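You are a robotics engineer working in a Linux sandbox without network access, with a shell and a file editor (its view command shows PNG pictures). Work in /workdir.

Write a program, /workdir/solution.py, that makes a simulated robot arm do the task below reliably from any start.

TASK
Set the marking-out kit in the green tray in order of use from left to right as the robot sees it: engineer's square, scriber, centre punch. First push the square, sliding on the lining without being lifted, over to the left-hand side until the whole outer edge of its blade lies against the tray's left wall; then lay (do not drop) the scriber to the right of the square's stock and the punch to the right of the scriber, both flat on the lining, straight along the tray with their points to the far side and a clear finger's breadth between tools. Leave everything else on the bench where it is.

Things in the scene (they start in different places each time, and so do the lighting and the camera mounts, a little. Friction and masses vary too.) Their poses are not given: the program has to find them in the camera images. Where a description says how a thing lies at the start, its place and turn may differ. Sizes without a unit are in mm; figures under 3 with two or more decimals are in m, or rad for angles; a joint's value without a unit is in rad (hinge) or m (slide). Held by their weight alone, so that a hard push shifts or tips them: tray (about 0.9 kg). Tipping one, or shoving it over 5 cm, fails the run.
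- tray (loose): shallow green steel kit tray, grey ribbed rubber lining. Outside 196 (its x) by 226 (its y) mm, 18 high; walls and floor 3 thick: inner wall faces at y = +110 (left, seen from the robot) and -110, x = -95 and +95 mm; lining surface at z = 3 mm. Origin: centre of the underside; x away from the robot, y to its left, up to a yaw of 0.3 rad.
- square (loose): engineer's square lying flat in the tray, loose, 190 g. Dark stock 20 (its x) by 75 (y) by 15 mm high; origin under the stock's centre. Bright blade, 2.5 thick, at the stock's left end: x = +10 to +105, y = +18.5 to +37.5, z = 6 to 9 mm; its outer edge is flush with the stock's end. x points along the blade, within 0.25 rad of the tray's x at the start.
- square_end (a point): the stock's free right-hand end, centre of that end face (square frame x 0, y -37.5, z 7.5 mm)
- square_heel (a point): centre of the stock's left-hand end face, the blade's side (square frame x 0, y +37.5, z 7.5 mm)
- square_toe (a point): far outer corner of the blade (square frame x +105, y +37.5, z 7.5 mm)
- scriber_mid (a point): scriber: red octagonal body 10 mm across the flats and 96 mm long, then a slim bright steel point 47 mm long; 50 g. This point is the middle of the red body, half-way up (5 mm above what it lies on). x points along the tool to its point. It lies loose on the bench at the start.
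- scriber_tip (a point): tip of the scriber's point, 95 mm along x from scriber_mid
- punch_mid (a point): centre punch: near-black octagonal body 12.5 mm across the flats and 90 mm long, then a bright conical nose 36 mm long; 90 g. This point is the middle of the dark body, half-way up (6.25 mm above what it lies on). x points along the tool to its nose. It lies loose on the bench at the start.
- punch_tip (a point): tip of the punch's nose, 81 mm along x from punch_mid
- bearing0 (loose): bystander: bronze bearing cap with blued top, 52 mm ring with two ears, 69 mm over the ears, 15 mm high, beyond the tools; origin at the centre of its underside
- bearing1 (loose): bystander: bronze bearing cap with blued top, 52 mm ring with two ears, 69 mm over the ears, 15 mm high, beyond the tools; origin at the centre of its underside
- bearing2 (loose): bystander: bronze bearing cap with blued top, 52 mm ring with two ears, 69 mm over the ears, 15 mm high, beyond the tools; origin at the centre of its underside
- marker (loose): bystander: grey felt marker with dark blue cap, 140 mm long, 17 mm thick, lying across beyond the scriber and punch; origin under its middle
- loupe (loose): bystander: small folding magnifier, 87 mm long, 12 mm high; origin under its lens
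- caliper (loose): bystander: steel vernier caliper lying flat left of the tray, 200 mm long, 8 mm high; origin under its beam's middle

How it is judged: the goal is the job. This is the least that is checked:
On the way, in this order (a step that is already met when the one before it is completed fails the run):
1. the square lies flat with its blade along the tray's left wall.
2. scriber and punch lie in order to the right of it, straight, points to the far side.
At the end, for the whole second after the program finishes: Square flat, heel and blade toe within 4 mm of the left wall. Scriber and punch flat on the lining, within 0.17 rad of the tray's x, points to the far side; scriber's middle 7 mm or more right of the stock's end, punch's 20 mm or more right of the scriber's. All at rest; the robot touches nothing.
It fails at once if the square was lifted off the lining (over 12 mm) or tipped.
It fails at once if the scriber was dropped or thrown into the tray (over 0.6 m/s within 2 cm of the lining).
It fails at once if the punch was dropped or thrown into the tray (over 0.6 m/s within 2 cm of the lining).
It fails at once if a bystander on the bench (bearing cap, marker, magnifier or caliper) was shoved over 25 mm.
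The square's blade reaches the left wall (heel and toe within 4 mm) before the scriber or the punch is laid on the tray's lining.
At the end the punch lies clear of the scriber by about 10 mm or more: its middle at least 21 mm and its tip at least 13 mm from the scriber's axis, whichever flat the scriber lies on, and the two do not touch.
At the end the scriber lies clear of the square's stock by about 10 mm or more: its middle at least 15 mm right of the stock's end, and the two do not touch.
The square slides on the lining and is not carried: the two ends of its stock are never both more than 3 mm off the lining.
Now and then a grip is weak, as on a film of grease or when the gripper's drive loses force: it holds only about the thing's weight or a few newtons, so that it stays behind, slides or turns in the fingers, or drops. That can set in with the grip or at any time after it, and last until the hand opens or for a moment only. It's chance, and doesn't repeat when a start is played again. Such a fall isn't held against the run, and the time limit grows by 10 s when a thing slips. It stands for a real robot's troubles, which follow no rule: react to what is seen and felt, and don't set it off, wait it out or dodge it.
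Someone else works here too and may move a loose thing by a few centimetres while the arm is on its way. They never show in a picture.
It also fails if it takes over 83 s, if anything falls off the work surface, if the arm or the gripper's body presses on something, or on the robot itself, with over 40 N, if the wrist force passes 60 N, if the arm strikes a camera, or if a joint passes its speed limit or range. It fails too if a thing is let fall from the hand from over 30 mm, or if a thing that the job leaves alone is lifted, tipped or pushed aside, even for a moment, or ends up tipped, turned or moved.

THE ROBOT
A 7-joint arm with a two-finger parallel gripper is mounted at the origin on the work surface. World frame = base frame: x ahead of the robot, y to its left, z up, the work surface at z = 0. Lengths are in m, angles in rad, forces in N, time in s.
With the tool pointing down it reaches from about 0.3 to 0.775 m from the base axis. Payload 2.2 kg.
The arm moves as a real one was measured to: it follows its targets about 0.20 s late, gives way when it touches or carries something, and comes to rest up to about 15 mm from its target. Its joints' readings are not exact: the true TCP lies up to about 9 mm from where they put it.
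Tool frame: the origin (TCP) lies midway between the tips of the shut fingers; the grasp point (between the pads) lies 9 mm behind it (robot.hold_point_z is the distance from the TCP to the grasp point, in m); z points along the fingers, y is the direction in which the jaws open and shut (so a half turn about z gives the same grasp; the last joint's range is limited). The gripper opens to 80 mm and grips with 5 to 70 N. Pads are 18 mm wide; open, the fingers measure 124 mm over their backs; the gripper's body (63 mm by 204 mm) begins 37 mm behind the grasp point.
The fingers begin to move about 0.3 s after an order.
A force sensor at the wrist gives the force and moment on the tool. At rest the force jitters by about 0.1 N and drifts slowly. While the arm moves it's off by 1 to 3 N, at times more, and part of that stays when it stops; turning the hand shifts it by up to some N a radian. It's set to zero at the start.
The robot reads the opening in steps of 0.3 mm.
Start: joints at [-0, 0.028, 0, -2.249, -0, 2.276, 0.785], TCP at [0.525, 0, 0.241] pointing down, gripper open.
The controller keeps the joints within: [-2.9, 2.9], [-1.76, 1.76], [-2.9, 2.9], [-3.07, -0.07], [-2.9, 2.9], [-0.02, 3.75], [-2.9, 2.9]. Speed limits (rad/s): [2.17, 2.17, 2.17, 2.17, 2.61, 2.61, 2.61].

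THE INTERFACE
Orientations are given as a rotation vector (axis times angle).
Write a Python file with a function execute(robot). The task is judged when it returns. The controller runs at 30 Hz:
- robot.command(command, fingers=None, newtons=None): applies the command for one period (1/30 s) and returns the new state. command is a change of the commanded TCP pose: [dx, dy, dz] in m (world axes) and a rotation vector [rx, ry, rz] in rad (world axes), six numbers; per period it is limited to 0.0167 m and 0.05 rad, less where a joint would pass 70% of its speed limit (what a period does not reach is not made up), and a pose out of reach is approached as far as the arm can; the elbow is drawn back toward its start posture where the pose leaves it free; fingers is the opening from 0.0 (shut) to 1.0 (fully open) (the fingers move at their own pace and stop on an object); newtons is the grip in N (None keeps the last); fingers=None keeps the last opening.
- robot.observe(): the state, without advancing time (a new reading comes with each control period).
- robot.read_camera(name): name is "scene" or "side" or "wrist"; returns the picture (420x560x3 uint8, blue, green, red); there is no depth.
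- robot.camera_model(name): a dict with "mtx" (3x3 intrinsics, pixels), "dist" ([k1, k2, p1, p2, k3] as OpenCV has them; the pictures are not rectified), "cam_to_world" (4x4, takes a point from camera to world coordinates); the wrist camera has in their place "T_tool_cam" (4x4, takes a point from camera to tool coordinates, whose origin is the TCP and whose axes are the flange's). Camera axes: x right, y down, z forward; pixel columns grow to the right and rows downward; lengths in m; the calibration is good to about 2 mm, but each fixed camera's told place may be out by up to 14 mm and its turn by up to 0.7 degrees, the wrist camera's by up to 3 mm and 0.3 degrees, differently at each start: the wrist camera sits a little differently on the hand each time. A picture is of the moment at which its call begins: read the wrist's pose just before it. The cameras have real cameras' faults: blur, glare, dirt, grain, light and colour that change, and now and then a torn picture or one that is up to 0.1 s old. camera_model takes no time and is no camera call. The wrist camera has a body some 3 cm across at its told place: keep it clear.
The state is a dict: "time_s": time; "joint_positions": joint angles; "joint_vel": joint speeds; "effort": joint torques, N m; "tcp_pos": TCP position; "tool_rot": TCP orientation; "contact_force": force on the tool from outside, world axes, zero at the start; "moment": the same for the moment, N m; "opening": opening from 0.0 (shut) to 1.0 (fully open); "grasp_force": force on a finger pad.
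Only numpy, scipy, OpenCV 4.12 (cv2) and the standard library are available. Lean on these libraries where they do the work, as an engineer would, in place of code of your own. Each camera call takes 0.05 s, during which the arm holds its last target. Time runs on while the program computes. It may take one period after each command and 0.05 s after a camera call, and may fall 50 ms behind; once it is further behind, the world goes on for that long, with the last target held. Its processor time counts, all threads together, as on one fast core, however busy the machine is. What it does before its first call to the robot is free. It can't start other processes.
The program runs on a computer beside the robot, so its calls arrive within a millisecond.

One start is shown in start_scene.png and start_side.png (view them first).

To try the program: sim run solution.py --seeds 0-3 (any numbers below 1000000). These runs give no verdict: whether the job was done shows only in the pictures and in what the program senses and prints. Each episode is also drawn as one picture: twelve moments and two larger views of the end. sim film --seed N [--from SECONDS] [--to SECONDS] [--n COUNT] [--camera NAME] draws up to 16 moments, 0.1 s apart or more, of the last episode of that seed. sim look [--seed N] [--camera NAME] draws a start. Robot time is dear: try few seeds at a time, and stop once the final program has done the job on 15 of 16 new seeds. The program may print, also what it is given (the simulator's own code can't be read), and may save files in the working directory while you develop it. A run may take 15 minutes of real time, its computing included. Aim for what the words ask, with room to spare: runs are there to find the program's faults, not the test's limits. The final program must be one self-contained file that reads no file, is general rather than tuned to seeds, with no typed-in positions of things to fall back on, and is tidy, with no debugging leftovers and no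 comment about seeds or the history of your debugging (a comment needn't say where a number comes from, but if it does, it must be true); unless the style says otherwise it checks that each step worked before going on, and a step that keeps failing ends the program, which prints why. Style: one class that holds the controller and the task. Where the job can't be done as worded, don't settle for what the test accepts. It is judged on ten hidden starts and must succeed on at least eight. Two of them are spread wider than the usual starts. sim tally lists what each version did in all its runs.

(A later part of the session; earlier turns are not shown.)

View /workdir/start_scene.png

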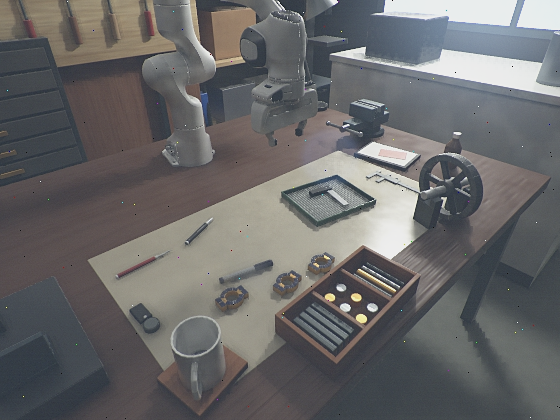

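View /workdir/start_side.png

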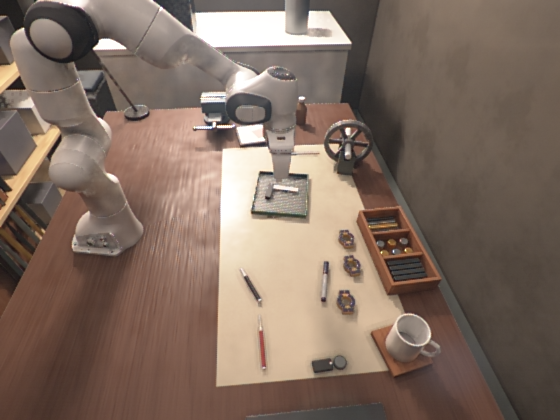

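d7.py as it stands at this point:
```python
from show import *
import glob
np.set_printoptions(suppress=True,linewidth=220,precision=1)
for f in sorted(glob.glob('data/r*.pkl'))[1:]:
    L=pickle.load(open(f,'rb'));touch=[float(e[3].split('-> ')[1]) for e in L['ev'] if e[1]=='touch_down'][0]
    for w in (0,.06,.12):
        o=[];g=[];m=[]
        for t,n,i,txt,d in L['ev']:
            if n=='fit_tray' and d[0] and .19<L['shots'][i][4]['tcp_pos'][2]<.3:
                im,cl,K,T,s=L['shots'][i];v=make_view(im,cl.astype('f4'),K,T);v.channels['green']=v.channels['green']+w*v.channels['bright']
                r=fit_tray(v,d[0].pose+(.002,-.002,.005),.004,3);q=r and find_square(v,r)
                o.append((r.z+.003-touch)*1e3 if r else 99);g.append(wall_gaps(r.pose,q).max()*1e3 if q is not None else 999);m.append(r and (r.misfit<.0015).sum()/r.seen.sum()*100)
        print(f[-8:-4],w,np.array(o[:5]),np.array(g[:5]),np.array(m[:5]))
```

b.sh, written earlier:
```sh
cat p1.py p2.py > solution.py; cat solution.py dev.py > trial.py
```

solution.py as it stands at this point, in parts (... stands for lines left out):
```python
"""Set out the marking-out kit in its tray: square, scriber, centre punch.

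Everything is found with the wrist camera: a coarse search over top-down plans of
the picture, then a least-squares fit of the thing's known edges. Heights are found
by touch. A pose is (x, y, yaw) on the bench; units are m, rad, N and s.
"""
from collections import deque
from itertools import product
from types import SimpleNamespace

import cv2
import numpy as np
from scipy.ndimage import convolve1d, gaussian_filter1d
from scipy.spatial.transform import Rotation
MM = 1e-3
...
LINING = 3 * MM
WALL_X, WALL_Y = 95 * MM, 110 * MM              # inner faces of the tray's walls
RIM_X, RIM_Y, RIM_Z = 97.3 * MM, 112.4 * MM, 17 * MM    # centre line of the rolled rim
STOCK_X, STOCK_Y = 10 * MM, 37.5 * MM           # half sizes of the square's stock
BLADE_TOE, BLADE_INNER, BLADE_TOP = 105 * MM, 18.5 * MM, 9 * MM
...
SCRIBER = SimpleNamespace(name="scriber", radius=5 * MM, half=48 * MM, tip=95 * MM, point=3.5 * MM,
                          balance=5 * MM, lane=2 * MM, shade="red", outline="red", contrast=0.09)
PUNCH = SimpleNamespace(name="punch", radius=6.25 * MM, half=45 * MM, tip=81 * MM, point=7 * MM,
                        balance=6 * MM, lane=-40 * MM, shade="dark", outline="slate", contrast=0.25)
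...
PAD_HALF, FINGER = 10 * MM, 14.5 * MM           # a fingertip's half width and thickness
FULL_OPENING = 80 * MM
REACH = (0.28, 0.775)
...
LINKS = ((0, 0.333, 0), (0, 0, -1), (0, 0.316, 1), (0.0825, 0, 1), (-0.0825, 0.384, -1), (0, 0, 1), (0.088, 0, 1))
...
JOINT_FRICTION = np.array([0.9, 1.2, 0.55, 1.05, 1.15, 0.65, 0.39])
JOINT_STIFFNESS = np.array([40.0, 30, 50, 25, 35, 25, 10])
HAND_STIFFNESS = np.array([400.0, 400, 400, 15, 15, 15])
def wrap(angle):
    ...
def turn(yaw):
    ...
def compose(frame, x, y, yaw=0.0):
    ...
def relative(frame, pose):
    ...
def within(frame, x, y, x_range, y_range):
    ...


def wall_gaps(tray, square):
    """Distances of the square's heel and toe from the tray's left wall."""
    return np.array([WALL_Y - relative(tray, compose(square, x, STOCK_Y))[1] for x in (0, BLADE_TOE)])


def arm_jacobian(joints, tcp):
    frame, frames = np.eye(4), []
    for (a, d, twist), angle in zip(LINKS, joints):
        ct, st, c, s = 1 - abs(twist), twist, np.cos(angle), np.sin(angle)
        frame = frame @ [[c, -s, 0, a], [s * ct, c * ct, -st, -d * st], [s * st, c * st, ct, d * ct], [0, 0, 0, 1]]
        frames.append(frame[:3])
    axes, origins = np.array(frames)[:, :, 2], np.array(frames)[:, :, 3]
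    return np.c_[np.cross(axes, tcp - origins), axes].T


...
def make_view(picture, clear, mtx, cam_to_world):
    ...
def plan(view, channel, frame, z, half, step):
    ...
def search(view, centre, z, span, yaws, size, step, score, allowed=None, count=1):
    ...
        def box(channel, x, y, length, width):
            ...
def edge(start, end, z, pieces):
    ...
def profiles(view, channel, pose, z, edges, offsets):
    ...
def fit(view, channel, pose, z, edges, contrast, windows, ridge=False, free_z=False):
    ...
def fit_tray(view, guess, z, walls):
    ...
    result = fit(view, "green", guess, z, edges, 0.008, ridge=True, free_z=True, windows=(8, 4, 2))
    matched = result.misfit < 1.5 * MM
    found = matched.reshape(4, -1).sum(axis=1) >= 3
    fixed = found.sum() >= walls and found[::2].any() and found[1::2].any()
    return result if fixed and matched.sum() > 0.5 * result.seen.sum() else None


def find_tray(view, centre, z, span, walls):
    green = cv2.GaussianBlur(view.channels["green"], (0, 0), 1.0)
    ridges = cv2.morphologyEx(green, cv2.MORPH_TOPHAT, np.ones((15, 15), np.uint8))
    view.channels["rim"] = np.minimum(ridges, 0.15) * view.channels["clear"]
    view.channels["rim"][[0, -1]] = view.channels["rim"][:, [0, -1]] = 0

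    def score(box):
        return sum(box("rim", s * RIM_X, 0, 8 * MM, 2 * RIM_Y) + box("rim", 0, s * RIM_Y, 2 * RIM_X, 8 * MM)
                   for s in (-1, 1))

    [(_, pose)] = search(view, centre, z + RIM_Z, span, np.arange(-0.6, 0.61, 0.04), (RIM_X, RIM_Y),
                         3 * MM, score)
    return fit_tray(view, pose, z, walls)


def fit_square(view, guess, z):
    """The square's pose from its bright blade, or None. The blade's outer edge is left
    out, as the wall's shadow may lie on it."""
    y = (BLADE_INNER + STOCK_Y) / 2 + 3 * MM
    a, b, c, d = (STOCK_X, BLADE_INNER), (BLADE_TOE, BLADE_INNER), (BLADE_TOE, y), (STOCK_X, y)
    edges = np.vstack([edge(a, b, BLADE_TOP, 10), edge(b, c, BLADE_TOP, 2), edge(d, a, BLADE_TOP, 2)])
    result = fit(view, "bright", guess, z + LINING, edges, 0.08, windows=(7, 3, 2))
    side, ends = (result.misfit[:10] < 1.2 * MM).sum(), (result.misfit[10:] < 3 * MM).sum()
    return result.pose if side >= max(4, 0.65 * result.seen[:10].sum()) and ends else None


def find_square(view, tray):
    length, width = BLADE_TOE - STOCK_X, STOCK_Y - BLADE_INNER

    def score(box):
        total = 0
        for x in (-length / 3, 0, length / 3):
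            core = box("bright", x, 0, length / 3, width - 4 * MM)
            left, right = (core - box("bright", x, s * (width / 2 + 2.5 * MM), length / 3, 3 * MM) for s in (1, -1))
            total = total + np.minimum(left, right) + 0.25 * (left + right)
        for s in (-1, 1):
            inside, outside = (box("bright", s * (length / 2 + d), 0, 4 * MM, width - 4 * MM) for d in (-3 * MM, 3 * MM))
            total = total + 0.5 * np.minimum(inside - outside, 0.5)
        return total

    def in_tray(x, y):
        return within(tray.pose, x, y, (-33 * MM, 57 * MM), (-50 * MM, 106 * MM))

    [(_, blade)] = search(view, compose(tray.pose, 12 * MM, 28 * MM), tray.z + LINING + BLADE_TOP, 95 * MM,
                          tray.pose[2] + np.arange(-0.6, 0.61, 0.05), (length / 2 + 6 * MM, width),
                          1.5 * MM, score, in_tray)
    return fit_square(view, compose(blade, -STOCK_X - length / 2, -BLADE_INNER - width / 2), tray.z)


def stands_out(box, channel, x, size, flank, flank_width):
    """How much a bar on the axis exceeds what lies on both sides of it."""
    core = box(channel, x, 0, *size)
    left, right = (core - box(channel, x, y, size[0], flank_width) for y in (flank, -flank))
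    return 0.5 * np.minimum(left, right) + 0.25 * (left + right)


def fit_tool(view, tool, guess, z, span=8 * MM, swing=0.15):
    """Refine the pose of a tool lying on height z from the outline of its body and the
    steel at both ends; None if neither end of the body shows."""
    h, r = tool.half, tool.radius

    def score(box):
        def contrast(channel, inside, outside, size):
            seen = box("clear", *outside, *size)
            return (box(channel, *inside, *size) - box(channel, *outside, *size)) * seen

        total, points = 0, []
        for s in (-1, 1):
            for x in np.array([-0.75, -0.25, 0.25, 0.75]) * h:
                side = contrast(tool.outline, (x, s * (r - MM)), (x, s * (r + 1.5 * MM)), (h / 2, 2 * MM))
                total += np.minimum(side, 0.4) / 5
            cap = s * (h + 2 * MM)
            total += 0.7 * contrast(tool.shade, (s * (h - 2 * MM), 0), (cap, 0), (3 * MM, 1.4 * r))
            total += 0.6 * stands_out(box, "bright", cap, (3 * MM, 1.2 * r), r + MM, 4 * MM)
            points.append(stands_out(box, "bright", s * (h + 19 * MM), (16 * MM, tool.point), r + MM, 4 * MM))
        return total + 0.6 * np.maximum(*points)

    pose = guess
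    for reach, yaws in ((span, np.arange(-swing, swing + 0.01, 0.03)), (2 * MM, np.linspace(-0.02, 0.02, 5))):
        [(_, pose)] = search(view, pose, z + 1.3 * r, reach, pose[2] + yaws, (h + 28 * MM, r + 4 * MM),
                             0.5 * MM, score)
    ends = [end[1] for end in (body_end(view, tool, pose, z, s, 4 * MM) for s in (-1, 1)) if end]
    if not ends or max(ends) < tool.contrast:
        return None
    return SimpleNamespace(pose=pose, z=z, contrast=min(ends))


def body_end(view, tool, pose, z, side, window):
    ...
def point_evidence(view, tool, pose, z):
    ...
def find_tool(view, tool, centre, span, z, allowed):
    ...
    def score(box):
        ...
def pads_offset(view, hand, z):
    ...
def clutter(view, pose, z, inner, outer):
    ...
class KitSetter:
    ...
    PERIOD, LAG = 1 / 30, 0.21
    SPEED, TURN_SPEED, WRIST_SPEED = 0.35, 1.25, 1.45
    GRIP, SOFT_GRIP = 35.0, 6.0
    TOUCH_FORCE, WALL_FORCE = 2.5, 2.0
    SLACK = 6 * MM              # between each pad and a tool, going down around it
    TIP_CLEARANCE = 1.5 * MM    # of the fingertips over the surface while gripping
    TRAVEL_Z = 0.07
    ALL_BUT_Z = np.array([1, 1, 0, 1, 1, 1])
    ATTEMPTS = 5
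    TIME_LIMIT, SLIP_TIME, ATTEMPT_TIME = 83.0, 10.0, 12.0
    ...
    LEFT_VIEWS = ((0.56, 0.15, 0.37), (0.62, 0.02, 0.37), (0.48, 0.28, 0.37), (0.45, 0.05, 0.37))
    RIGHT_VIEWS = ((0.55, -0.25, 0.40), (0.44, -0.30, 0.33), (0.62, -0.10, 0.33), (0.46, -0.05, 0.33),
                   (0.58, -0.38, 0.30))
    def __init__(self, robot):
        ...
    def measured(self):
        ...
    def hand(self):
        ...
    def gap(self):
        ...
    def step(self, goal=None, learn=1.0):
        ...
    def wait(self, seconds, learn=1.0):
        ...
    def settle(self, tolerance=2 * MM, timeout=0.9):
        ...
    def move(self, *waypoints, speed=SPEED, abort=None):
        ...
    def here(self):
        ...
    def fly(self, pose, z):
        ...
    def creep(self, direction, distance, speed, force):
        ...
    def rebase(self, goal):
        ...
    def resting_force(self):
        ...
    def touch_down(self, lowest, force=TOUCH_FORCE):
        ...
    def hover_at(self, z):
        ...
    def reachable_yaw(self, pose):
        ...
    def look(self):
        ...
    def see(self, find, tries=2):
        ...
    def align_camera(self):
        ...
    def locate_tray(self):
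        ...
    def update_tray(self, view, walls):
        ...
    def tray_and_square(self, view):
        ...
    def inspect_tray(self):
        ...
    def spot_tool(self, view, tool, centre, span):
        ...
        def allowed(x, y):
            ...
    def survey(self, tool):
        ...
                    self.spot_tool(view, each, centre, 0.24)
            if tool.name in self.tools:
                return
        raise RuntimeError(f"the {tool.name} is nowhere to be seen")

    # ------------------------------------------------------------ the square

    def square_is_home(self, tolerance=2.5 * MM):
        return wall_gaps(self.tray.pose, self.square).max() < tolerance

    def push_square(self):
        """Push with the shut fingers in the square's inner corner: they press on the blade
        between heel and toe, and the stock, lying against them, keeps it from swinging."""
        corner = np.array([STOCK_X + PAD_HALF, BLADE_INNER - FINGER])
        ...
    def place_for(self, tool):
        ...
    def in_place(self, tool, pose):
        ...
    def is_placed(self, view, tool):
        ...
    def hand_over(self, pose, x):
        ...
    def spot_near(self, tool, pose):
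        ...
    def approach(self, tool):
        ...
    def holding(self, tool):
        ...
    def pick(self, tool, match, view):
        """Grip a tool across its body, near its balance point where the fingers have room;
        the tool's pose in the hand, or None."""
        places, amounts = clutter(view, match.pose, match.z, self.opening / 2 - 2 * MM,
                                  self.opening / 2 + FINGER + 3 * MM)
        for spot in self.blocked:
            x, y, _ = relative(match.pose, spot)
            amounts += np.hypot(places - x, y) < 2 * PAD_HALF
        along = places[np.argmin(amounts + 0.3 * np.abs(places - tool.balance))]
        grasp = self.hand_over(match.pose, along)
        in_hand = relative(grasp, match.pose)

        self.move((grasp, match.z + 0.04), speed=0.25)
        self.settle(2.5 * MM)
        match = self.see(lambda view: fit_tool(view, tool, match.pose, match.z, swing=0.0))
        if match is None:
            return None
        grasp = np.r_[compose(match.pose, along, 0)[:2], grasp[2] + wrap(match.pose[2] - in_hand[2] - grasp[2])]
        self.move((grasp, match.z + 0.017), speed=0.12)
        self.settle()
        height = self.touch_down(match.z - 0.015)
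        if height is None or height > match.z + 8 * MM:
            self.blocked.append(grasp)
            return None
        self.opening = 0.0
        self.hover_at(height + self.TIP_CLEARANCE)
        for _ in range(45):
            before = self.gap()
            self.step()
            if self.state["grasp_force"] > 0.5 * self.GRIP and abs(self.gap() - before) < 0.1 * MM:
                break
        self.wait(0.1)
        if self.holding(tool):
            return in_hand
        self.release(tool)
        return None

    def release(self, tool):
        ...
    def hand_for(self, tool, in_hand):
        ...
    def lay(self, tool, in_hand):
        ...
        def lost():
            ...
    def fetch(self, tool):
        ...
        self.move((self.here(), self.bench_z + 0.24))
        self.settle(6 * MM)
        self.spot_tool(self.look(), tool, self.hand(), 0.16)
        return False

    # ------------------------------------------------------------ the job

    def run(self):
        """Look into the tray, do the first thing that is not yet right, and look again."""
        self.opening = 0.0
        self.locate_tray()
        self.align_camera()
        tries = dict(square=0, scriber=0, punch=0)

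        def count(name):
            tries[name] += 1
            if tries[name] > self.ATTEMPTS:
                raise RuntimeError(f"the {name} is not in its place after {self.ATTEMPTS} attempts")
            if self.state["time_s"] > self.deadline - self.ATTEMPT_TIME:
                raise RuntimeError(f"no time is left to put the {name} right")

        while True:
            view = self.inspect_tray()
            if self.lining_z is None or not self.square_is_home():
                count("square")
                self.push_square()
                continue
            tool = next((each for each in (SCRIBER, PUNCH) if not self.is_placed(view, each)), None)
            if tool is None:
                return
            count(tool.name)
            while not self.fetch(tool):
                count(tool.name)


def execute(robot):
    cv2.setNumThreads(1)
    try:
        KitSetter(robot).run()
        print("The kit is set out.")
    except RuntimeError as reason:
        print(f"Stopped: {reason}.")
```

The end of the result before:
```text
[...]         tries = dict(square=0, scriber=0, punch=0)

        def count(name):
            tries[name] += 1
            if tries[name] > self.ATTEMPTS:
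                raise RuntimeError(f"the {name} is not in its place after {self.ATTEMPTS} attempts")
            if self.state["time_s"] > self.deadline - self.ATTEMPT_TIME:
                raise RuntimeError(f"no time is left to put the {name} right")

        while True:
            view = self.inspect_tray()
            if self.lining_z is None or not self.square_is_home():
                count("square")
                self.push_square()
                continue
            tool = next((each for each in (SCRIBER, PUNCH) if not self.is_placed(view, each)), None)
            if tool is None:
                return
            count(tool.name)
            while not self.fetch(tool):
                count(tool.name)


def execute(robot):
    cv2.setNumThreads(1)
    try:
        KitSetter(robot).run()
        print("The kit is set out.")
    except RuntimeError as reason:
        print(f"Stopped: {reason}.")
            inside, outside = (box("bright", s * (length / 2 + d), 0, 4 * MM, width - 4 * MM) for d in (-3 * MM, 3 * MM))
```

```bash
cd /workdir; python3 - <<'E'
s=open('p1.py').read()
s=s.replace("then a least-squares fit of the thing's known edges.","then a fine fit of the thing's known outline.")
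s=s.replace("edges, 0.08, windows=(7, 3, 2)","edges, 0.11, windows=(7, 3, 2)")
s=s.replace("z, span=8 * MM, swing=0.15):","z, swing=0.15):").replace("in ((span, np.arange(-swing","in ((8 * MM, np.arange(-swing")
s=s.replace('''            inside, outside = (box("bright", s * (length / 2 + d), 0, 4 * MM, width - 4 * MM) for d in (-3 * MM, 3 * MM))''','''            inside, outside = (box("bright", s * (length / 2 + d), 0, 4 * MM, width - 4 * MM)
                               for d in (-3 * MM, 3 * MM))''')
s=s.replace('''def find_tray(view, centre, z, span, walls):
''','''def find_tray(view, centre, z, span, walls):
    """Search around `centre` for the tray's rim and fit it, or None."""
''').replace('''def find_square(view, tray):
''','''def find_square(view, tray):
    """Search the tray for the square's blade and fit it, or None."""
''').replace('''def arm_jacobian(joints, tcp):
''','''def arm_jacobian(joints, tcp):
    """The TCP's velocity and spin per unit speed of each joint."""
''')
open('p1.py','w').write(s)
s=open('p2.py').read()
s=s.replace('self.state["grasp_force"] > 0.5 * self.GRIP and','self.state["grasp_force"] > 2.0 and')
s=s.replace('''    def square_is_home(self, tolerance=2.5 * MM):
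        return wall_gaps(self.tray.pose, self.square).max() < tolerance''','''    def square_is_home(self):
        return wall_gaps(self.tray.pose, self.square).max() < 2.5 * MM''')
s=s.replace('''            if tool is None:
                return
''','''            if tool is None:
                self.report()
                return
''').replace('''    def run(self):''','''    def report(self):
        heel, toe = wall_gaps(self.tray.pose, self.square) / MM
        print(f"The kit is set out. Square: heel {heel:.1f} mm and toe {toe:.1f} mm from the left wall.")
        for tool in (SCRIBER, PUNCH):
            _, y, yaw = relative(self.tray.pose, self.tools[tool.name])
            print(f"The {tool.name} lies at y = {y / MM:.1f} mm in the tray, turned {yaw:.2f} rad.")

    def run(self):''').replace('''        print("The kit is set out.")
''','')
open('p2.py','w').write(s)
E
sh b.sh; python3 -m pyflakes solution.py 2>&1 | head; awk 'length>120' solution.py; python3 d7.py | grep ' 0 \[' | cut -c1-110; md5sum solution.py; sim run solution.py --seeds 100-103 | tee f1.txt
```

```text
6692 0 [1.4 2.4 1.8 1.7] [164.    0.9   0.6   0.7] [100.  100.   96.9  96.9]
9161 0 [1.  0.6 1.3 0.9] [44.4  0.6  0.8  0.8] [100. 100. 100. 100.]
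9341 0 [1.4 1.5 1.8 1.2] [96.5  0.5  0.5  0.5] [100. 100. 100. 100.]
2477 0 [-2.  -2.  -2.1 -2.1] [85.5  0.6  0.5  0.5] [ 97.1 100.  100.   97.5]
3265 0 [-1.1  0.6  1.1  1.9  0.5] [100.1   0.4   0.3   0.4   0.6] [97.  92.5 97.5 97.1 90. ]
7228 0 [1.3 0.9 0.9 0.6] [65.5  0.4  0.6  0.3] [100. 100. 100. 100.]
7301 0 [-1.6 -1.7 -1.3 -1.6] [94.4  0.6  0.9  0.7] [100.  100.   96.9  97. ]
7312 0 [-0.8 -1.7 -1.2 -1.6] [81.8 -0.1 -0.   0.1] [100.   97.5  97.5 100. ]
7315 0 [0.8 0.2 1.5 0.8] [28.1  0.4  0.8  0.5] [100. 100. 100. 100.]
9102 0 [-1.7 -1.8 -1.3 -2.9] [49.2  0.8  0.8  0.8] [97.  97.5 91.2 97.5]
0845 0 [-1.7 -1.7 -5.1 -1.8 -1.8] [149.  149.  149.5   0.1   0.1] [100. 100. 100. 100.  95.]
2435 0 [1.  0.3 1.  1.4] [103.7   0.6   0.6   0.8] [100. 100. 100.  97.]
4c6a98b95bd6bff772afddee96062102  solution.py
seed 100: ran (48.49 s, 0.81 s of it while the program computed)
  peaks (forces smoothed over 0.04 s; joint_speed as a share of its limit): {'wrist_N': 10.53, 'joint_speed': 0.53}
  printed:
    The kit is set out. Square: heel 0.1 mm and toe -0.2 mm from the left wall.
    The scriber lies at y = -1.0 mm in the tray, turned -0.01 rad.
    The punch lies at y = -38.9 mm in the tray, turned -0.01 rad.
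seed 101: ran (49.69 s, 0.69 s of it while the program computed)
  peaks (forces smoothed over 0.04 s; joint_speed as a share of its limit): {'wrist_N': 6.07, 'joint_speed': 0.49}
  printed:
    The kit is set out. Square: heel 0.4 mm and toe -0.2 mm from the left wall.
    The scriber lies at y = 1.6 mm in the tray, turned 0.01 rad.
    The punch lies at y = -40.1 mm in the tray, turned -0.00 rad.
seed 102: ran (47.95 s, 0.73 s of it while the program computed)
  peaks (forces smoothed over 0.04 s; joint_speed as a share of its limit): {'wrist_N': 9.48, 'joint_speed': 0.58}; upsets: ['scriber was moved 26 mm at 16.6 s']
  printed:
    The kit is set out. Square: heel 0.4 mm and toe -0.5 mm from the left wall.
    The scriber lies at y = -0.4 mm in the tray, turned 0.00 rad.
    The punch lies at y = -42.6 mm in the tray, turned 0.00 rad.
seed 103: ran (48.24 s, 0.74 s of it while the program computed)
  peaks (forces smoothed over 0.04 s; joint_speed as a share of its limit): {'wrist_N': 10.46, 'joint_speed': 0.48}; upsets: ['scriber was moved 18 mm at 16.4 s']
  printed:
    The kit is set out. Square: heel 0.8 mm and toe 0.2 mm from the left wall.
    The scriber lies at y = -0.0 mm in the tray, turned -0.00 rad.
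    The punch lies at y = -42.5 mm in the tray, turned -0.00 rad.
seed 100 drawn, picture: /workdir/pics/film_18_100.png
seed 101 drawn, picture: /workdir/pics/film_18_101.png
seed 102 drawn, picture: /workdir/pics/film_18_102.png
seed 103 drawn, picture: /workdir/pics/film_18_103.png
4 run
```

View /workdir/pics/film_18_102.png

```bash
cd /workdir; sim film --seed 100 --from 6 --to 14 --n 12 --camera wrist
```

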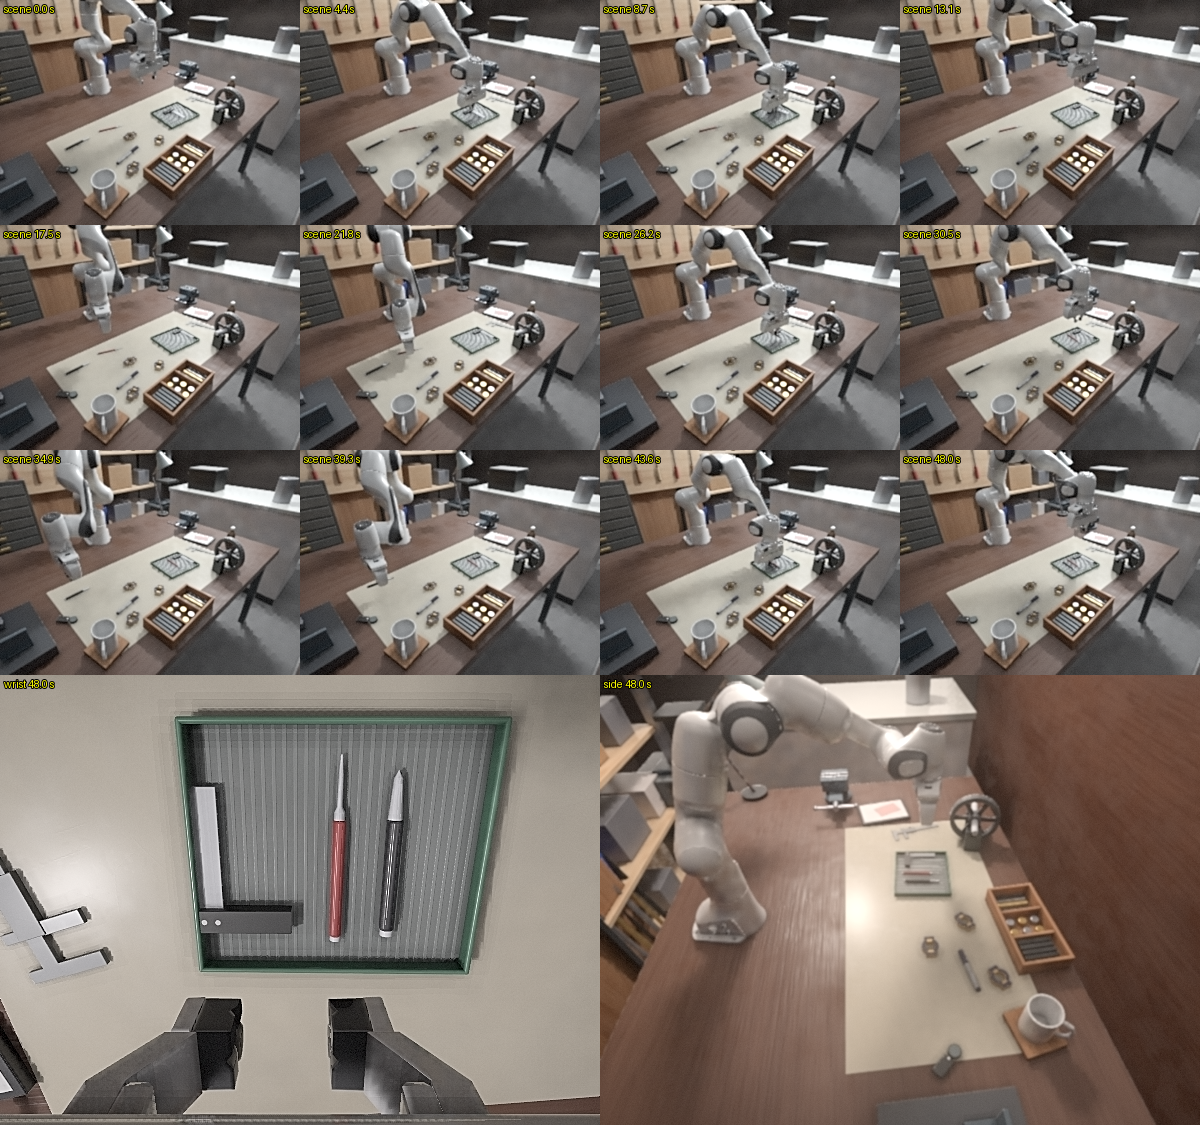

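```text
picture: /workdir/pics/part_0_100.png
```

View /workdir/pics/part_0_100.png

```bash
cd /workdir; sim run solution.py --seeds 104-109 | tee f2.txt
```

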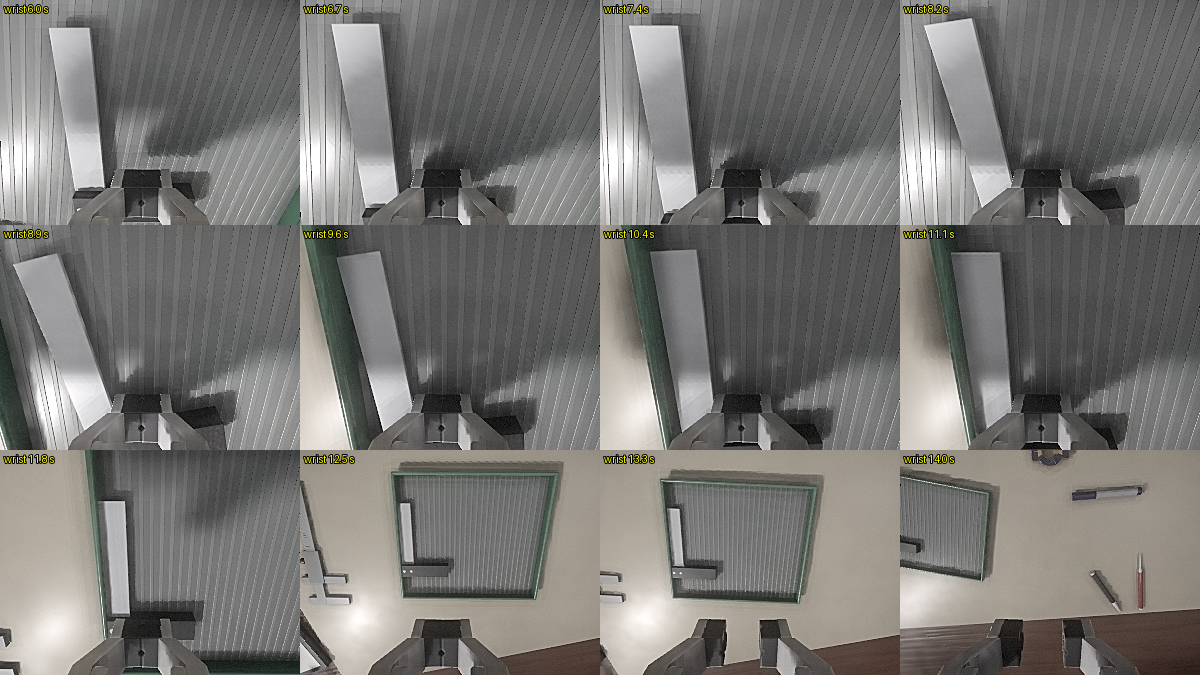

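```text
seed 104: ran (43.83 s, 0.66 s of it while the program computed)
  peaks (forces smoothed over 0.04 s; joint_speed as a share of its limit): {'wrist_N': 9.25, 'joint_speed': 0.42}
  printed:
    The kit is set out. Square: heel 0.3 mm and toe 0.1 mm from the left wall.
    The scriber lies at y = 0.5 mm in the tray, turned -0.02 rad.
    The punch lies at y = -43.5 mm in the tray, turned -0.01 rad.
seed 105: ran (48.28 s, 0.84 s of it while the program computed)
  peaks (forces smoothed over 0.04 s; joint_speed as a share of its limit): {'wrist_N': 11.45, 'joint_speed': 0.53}; upsets: ['scriber was moved 29 mm at 18.0 s']
  printed:
    The kit is set out. Square: heel 0.5 mm and toe -0.4 mm from the left wall.
    The scriber lies at y = 0.0 mm in the tray, turned 0.00 rad.
    The punch lies at y = -43.5 mm in the tray, turned -0.02 rad.
seed 106: ran (44.7 s, 0.63 s of it while the program computed)
  peaks (forces smoothed over 0.04 s; joint_speed as a share of its limit): {'wrist_N': 7.79, 'joint_speed': 0.56}
  printed:
    The kit is set out. Square: heel 0.5 mm and toe -0.5 mm from the left wall.
    The scriber lies at y = -0.4 mm in the tray, turned 0.00 rad.
    The punch lies at y = -41.5 mm in the tray, turned -0.01 rad.
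seed 107: ran (45.82 s, 0.68 s of it while the program computed)
  peaks (forces smoothed over 0.04 s; joint_speed as a share of its limit): {'wrist_N': 7.37, 'joint_speed': 0.56}
  printed:
    The kit is set out. Square: heel -0.2 mm and toe -0.8 mm from the left wall.
    The scriber lies at y = -1.0 mm in the tray, turned -0.00 rad.
    The punch lies at y = -41.8 mm in the tray, turned -0.01 rad.
seed 108: ran (73.82 s, 0.83 s of it while the program computed)
  peaks (forces smoothed over 0.04 s; joint_speed as a share of its limit): {'wrist_N': 9.26, 'joint_speed': 0.52}; upsets: ['scriber was moved 27 mm at 15.1 s']
  printed:
    The scriber slipped from the fingers.
    No grip on the punch.
    No grip on the punch.
    No grip on the punch.
    No grip on the punch.
    No grip on the punch.
    Stopped: the punch is not in its place after 5 attempts.
seed 109: ran (55.28 s, 1.06 s of it while the program computed)
  peaks (forces smoothed over 0.04 s; joint_speed as a share of its limit): {'wrist_N': 7.94, 'joint_speed': 0.56}
  printed:
    The punch slipped from the fingers.
    The kit is set out. Square: heel 0.6 mm and toe -0.3 mm from the left wall.
    The scriber lies at y = -0.5 mm in the tray, turned -0.00 rad.
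    The punch lies at y = -39.0 mm in the tray, turned -0.00 rad.
seed 104 drawn, picture: /workdir/pics/film_24_104.png
seed 105 drawn, picture: /workdir/pics/film_24_105.png
seed 106 drawn, picture: /workdir/pics/film_24_106.png
seed 107 drawn, picture: /workdir/pics/film_24_107.png
seed 108 drawn, picture: /workdir/pics/film_24_108.png
seed 109 drawn, picture: /workdir/pics/film_24_109.png
6 run
```

View /workdir/pics/film_24_108.png

```bash
cd /workdir; f=$(sim film --seed 108 --from 37 --to 60 --n 16 --camera wrist | awk '{print $2}'); cp $f m.png
```

View /workdir/m.png

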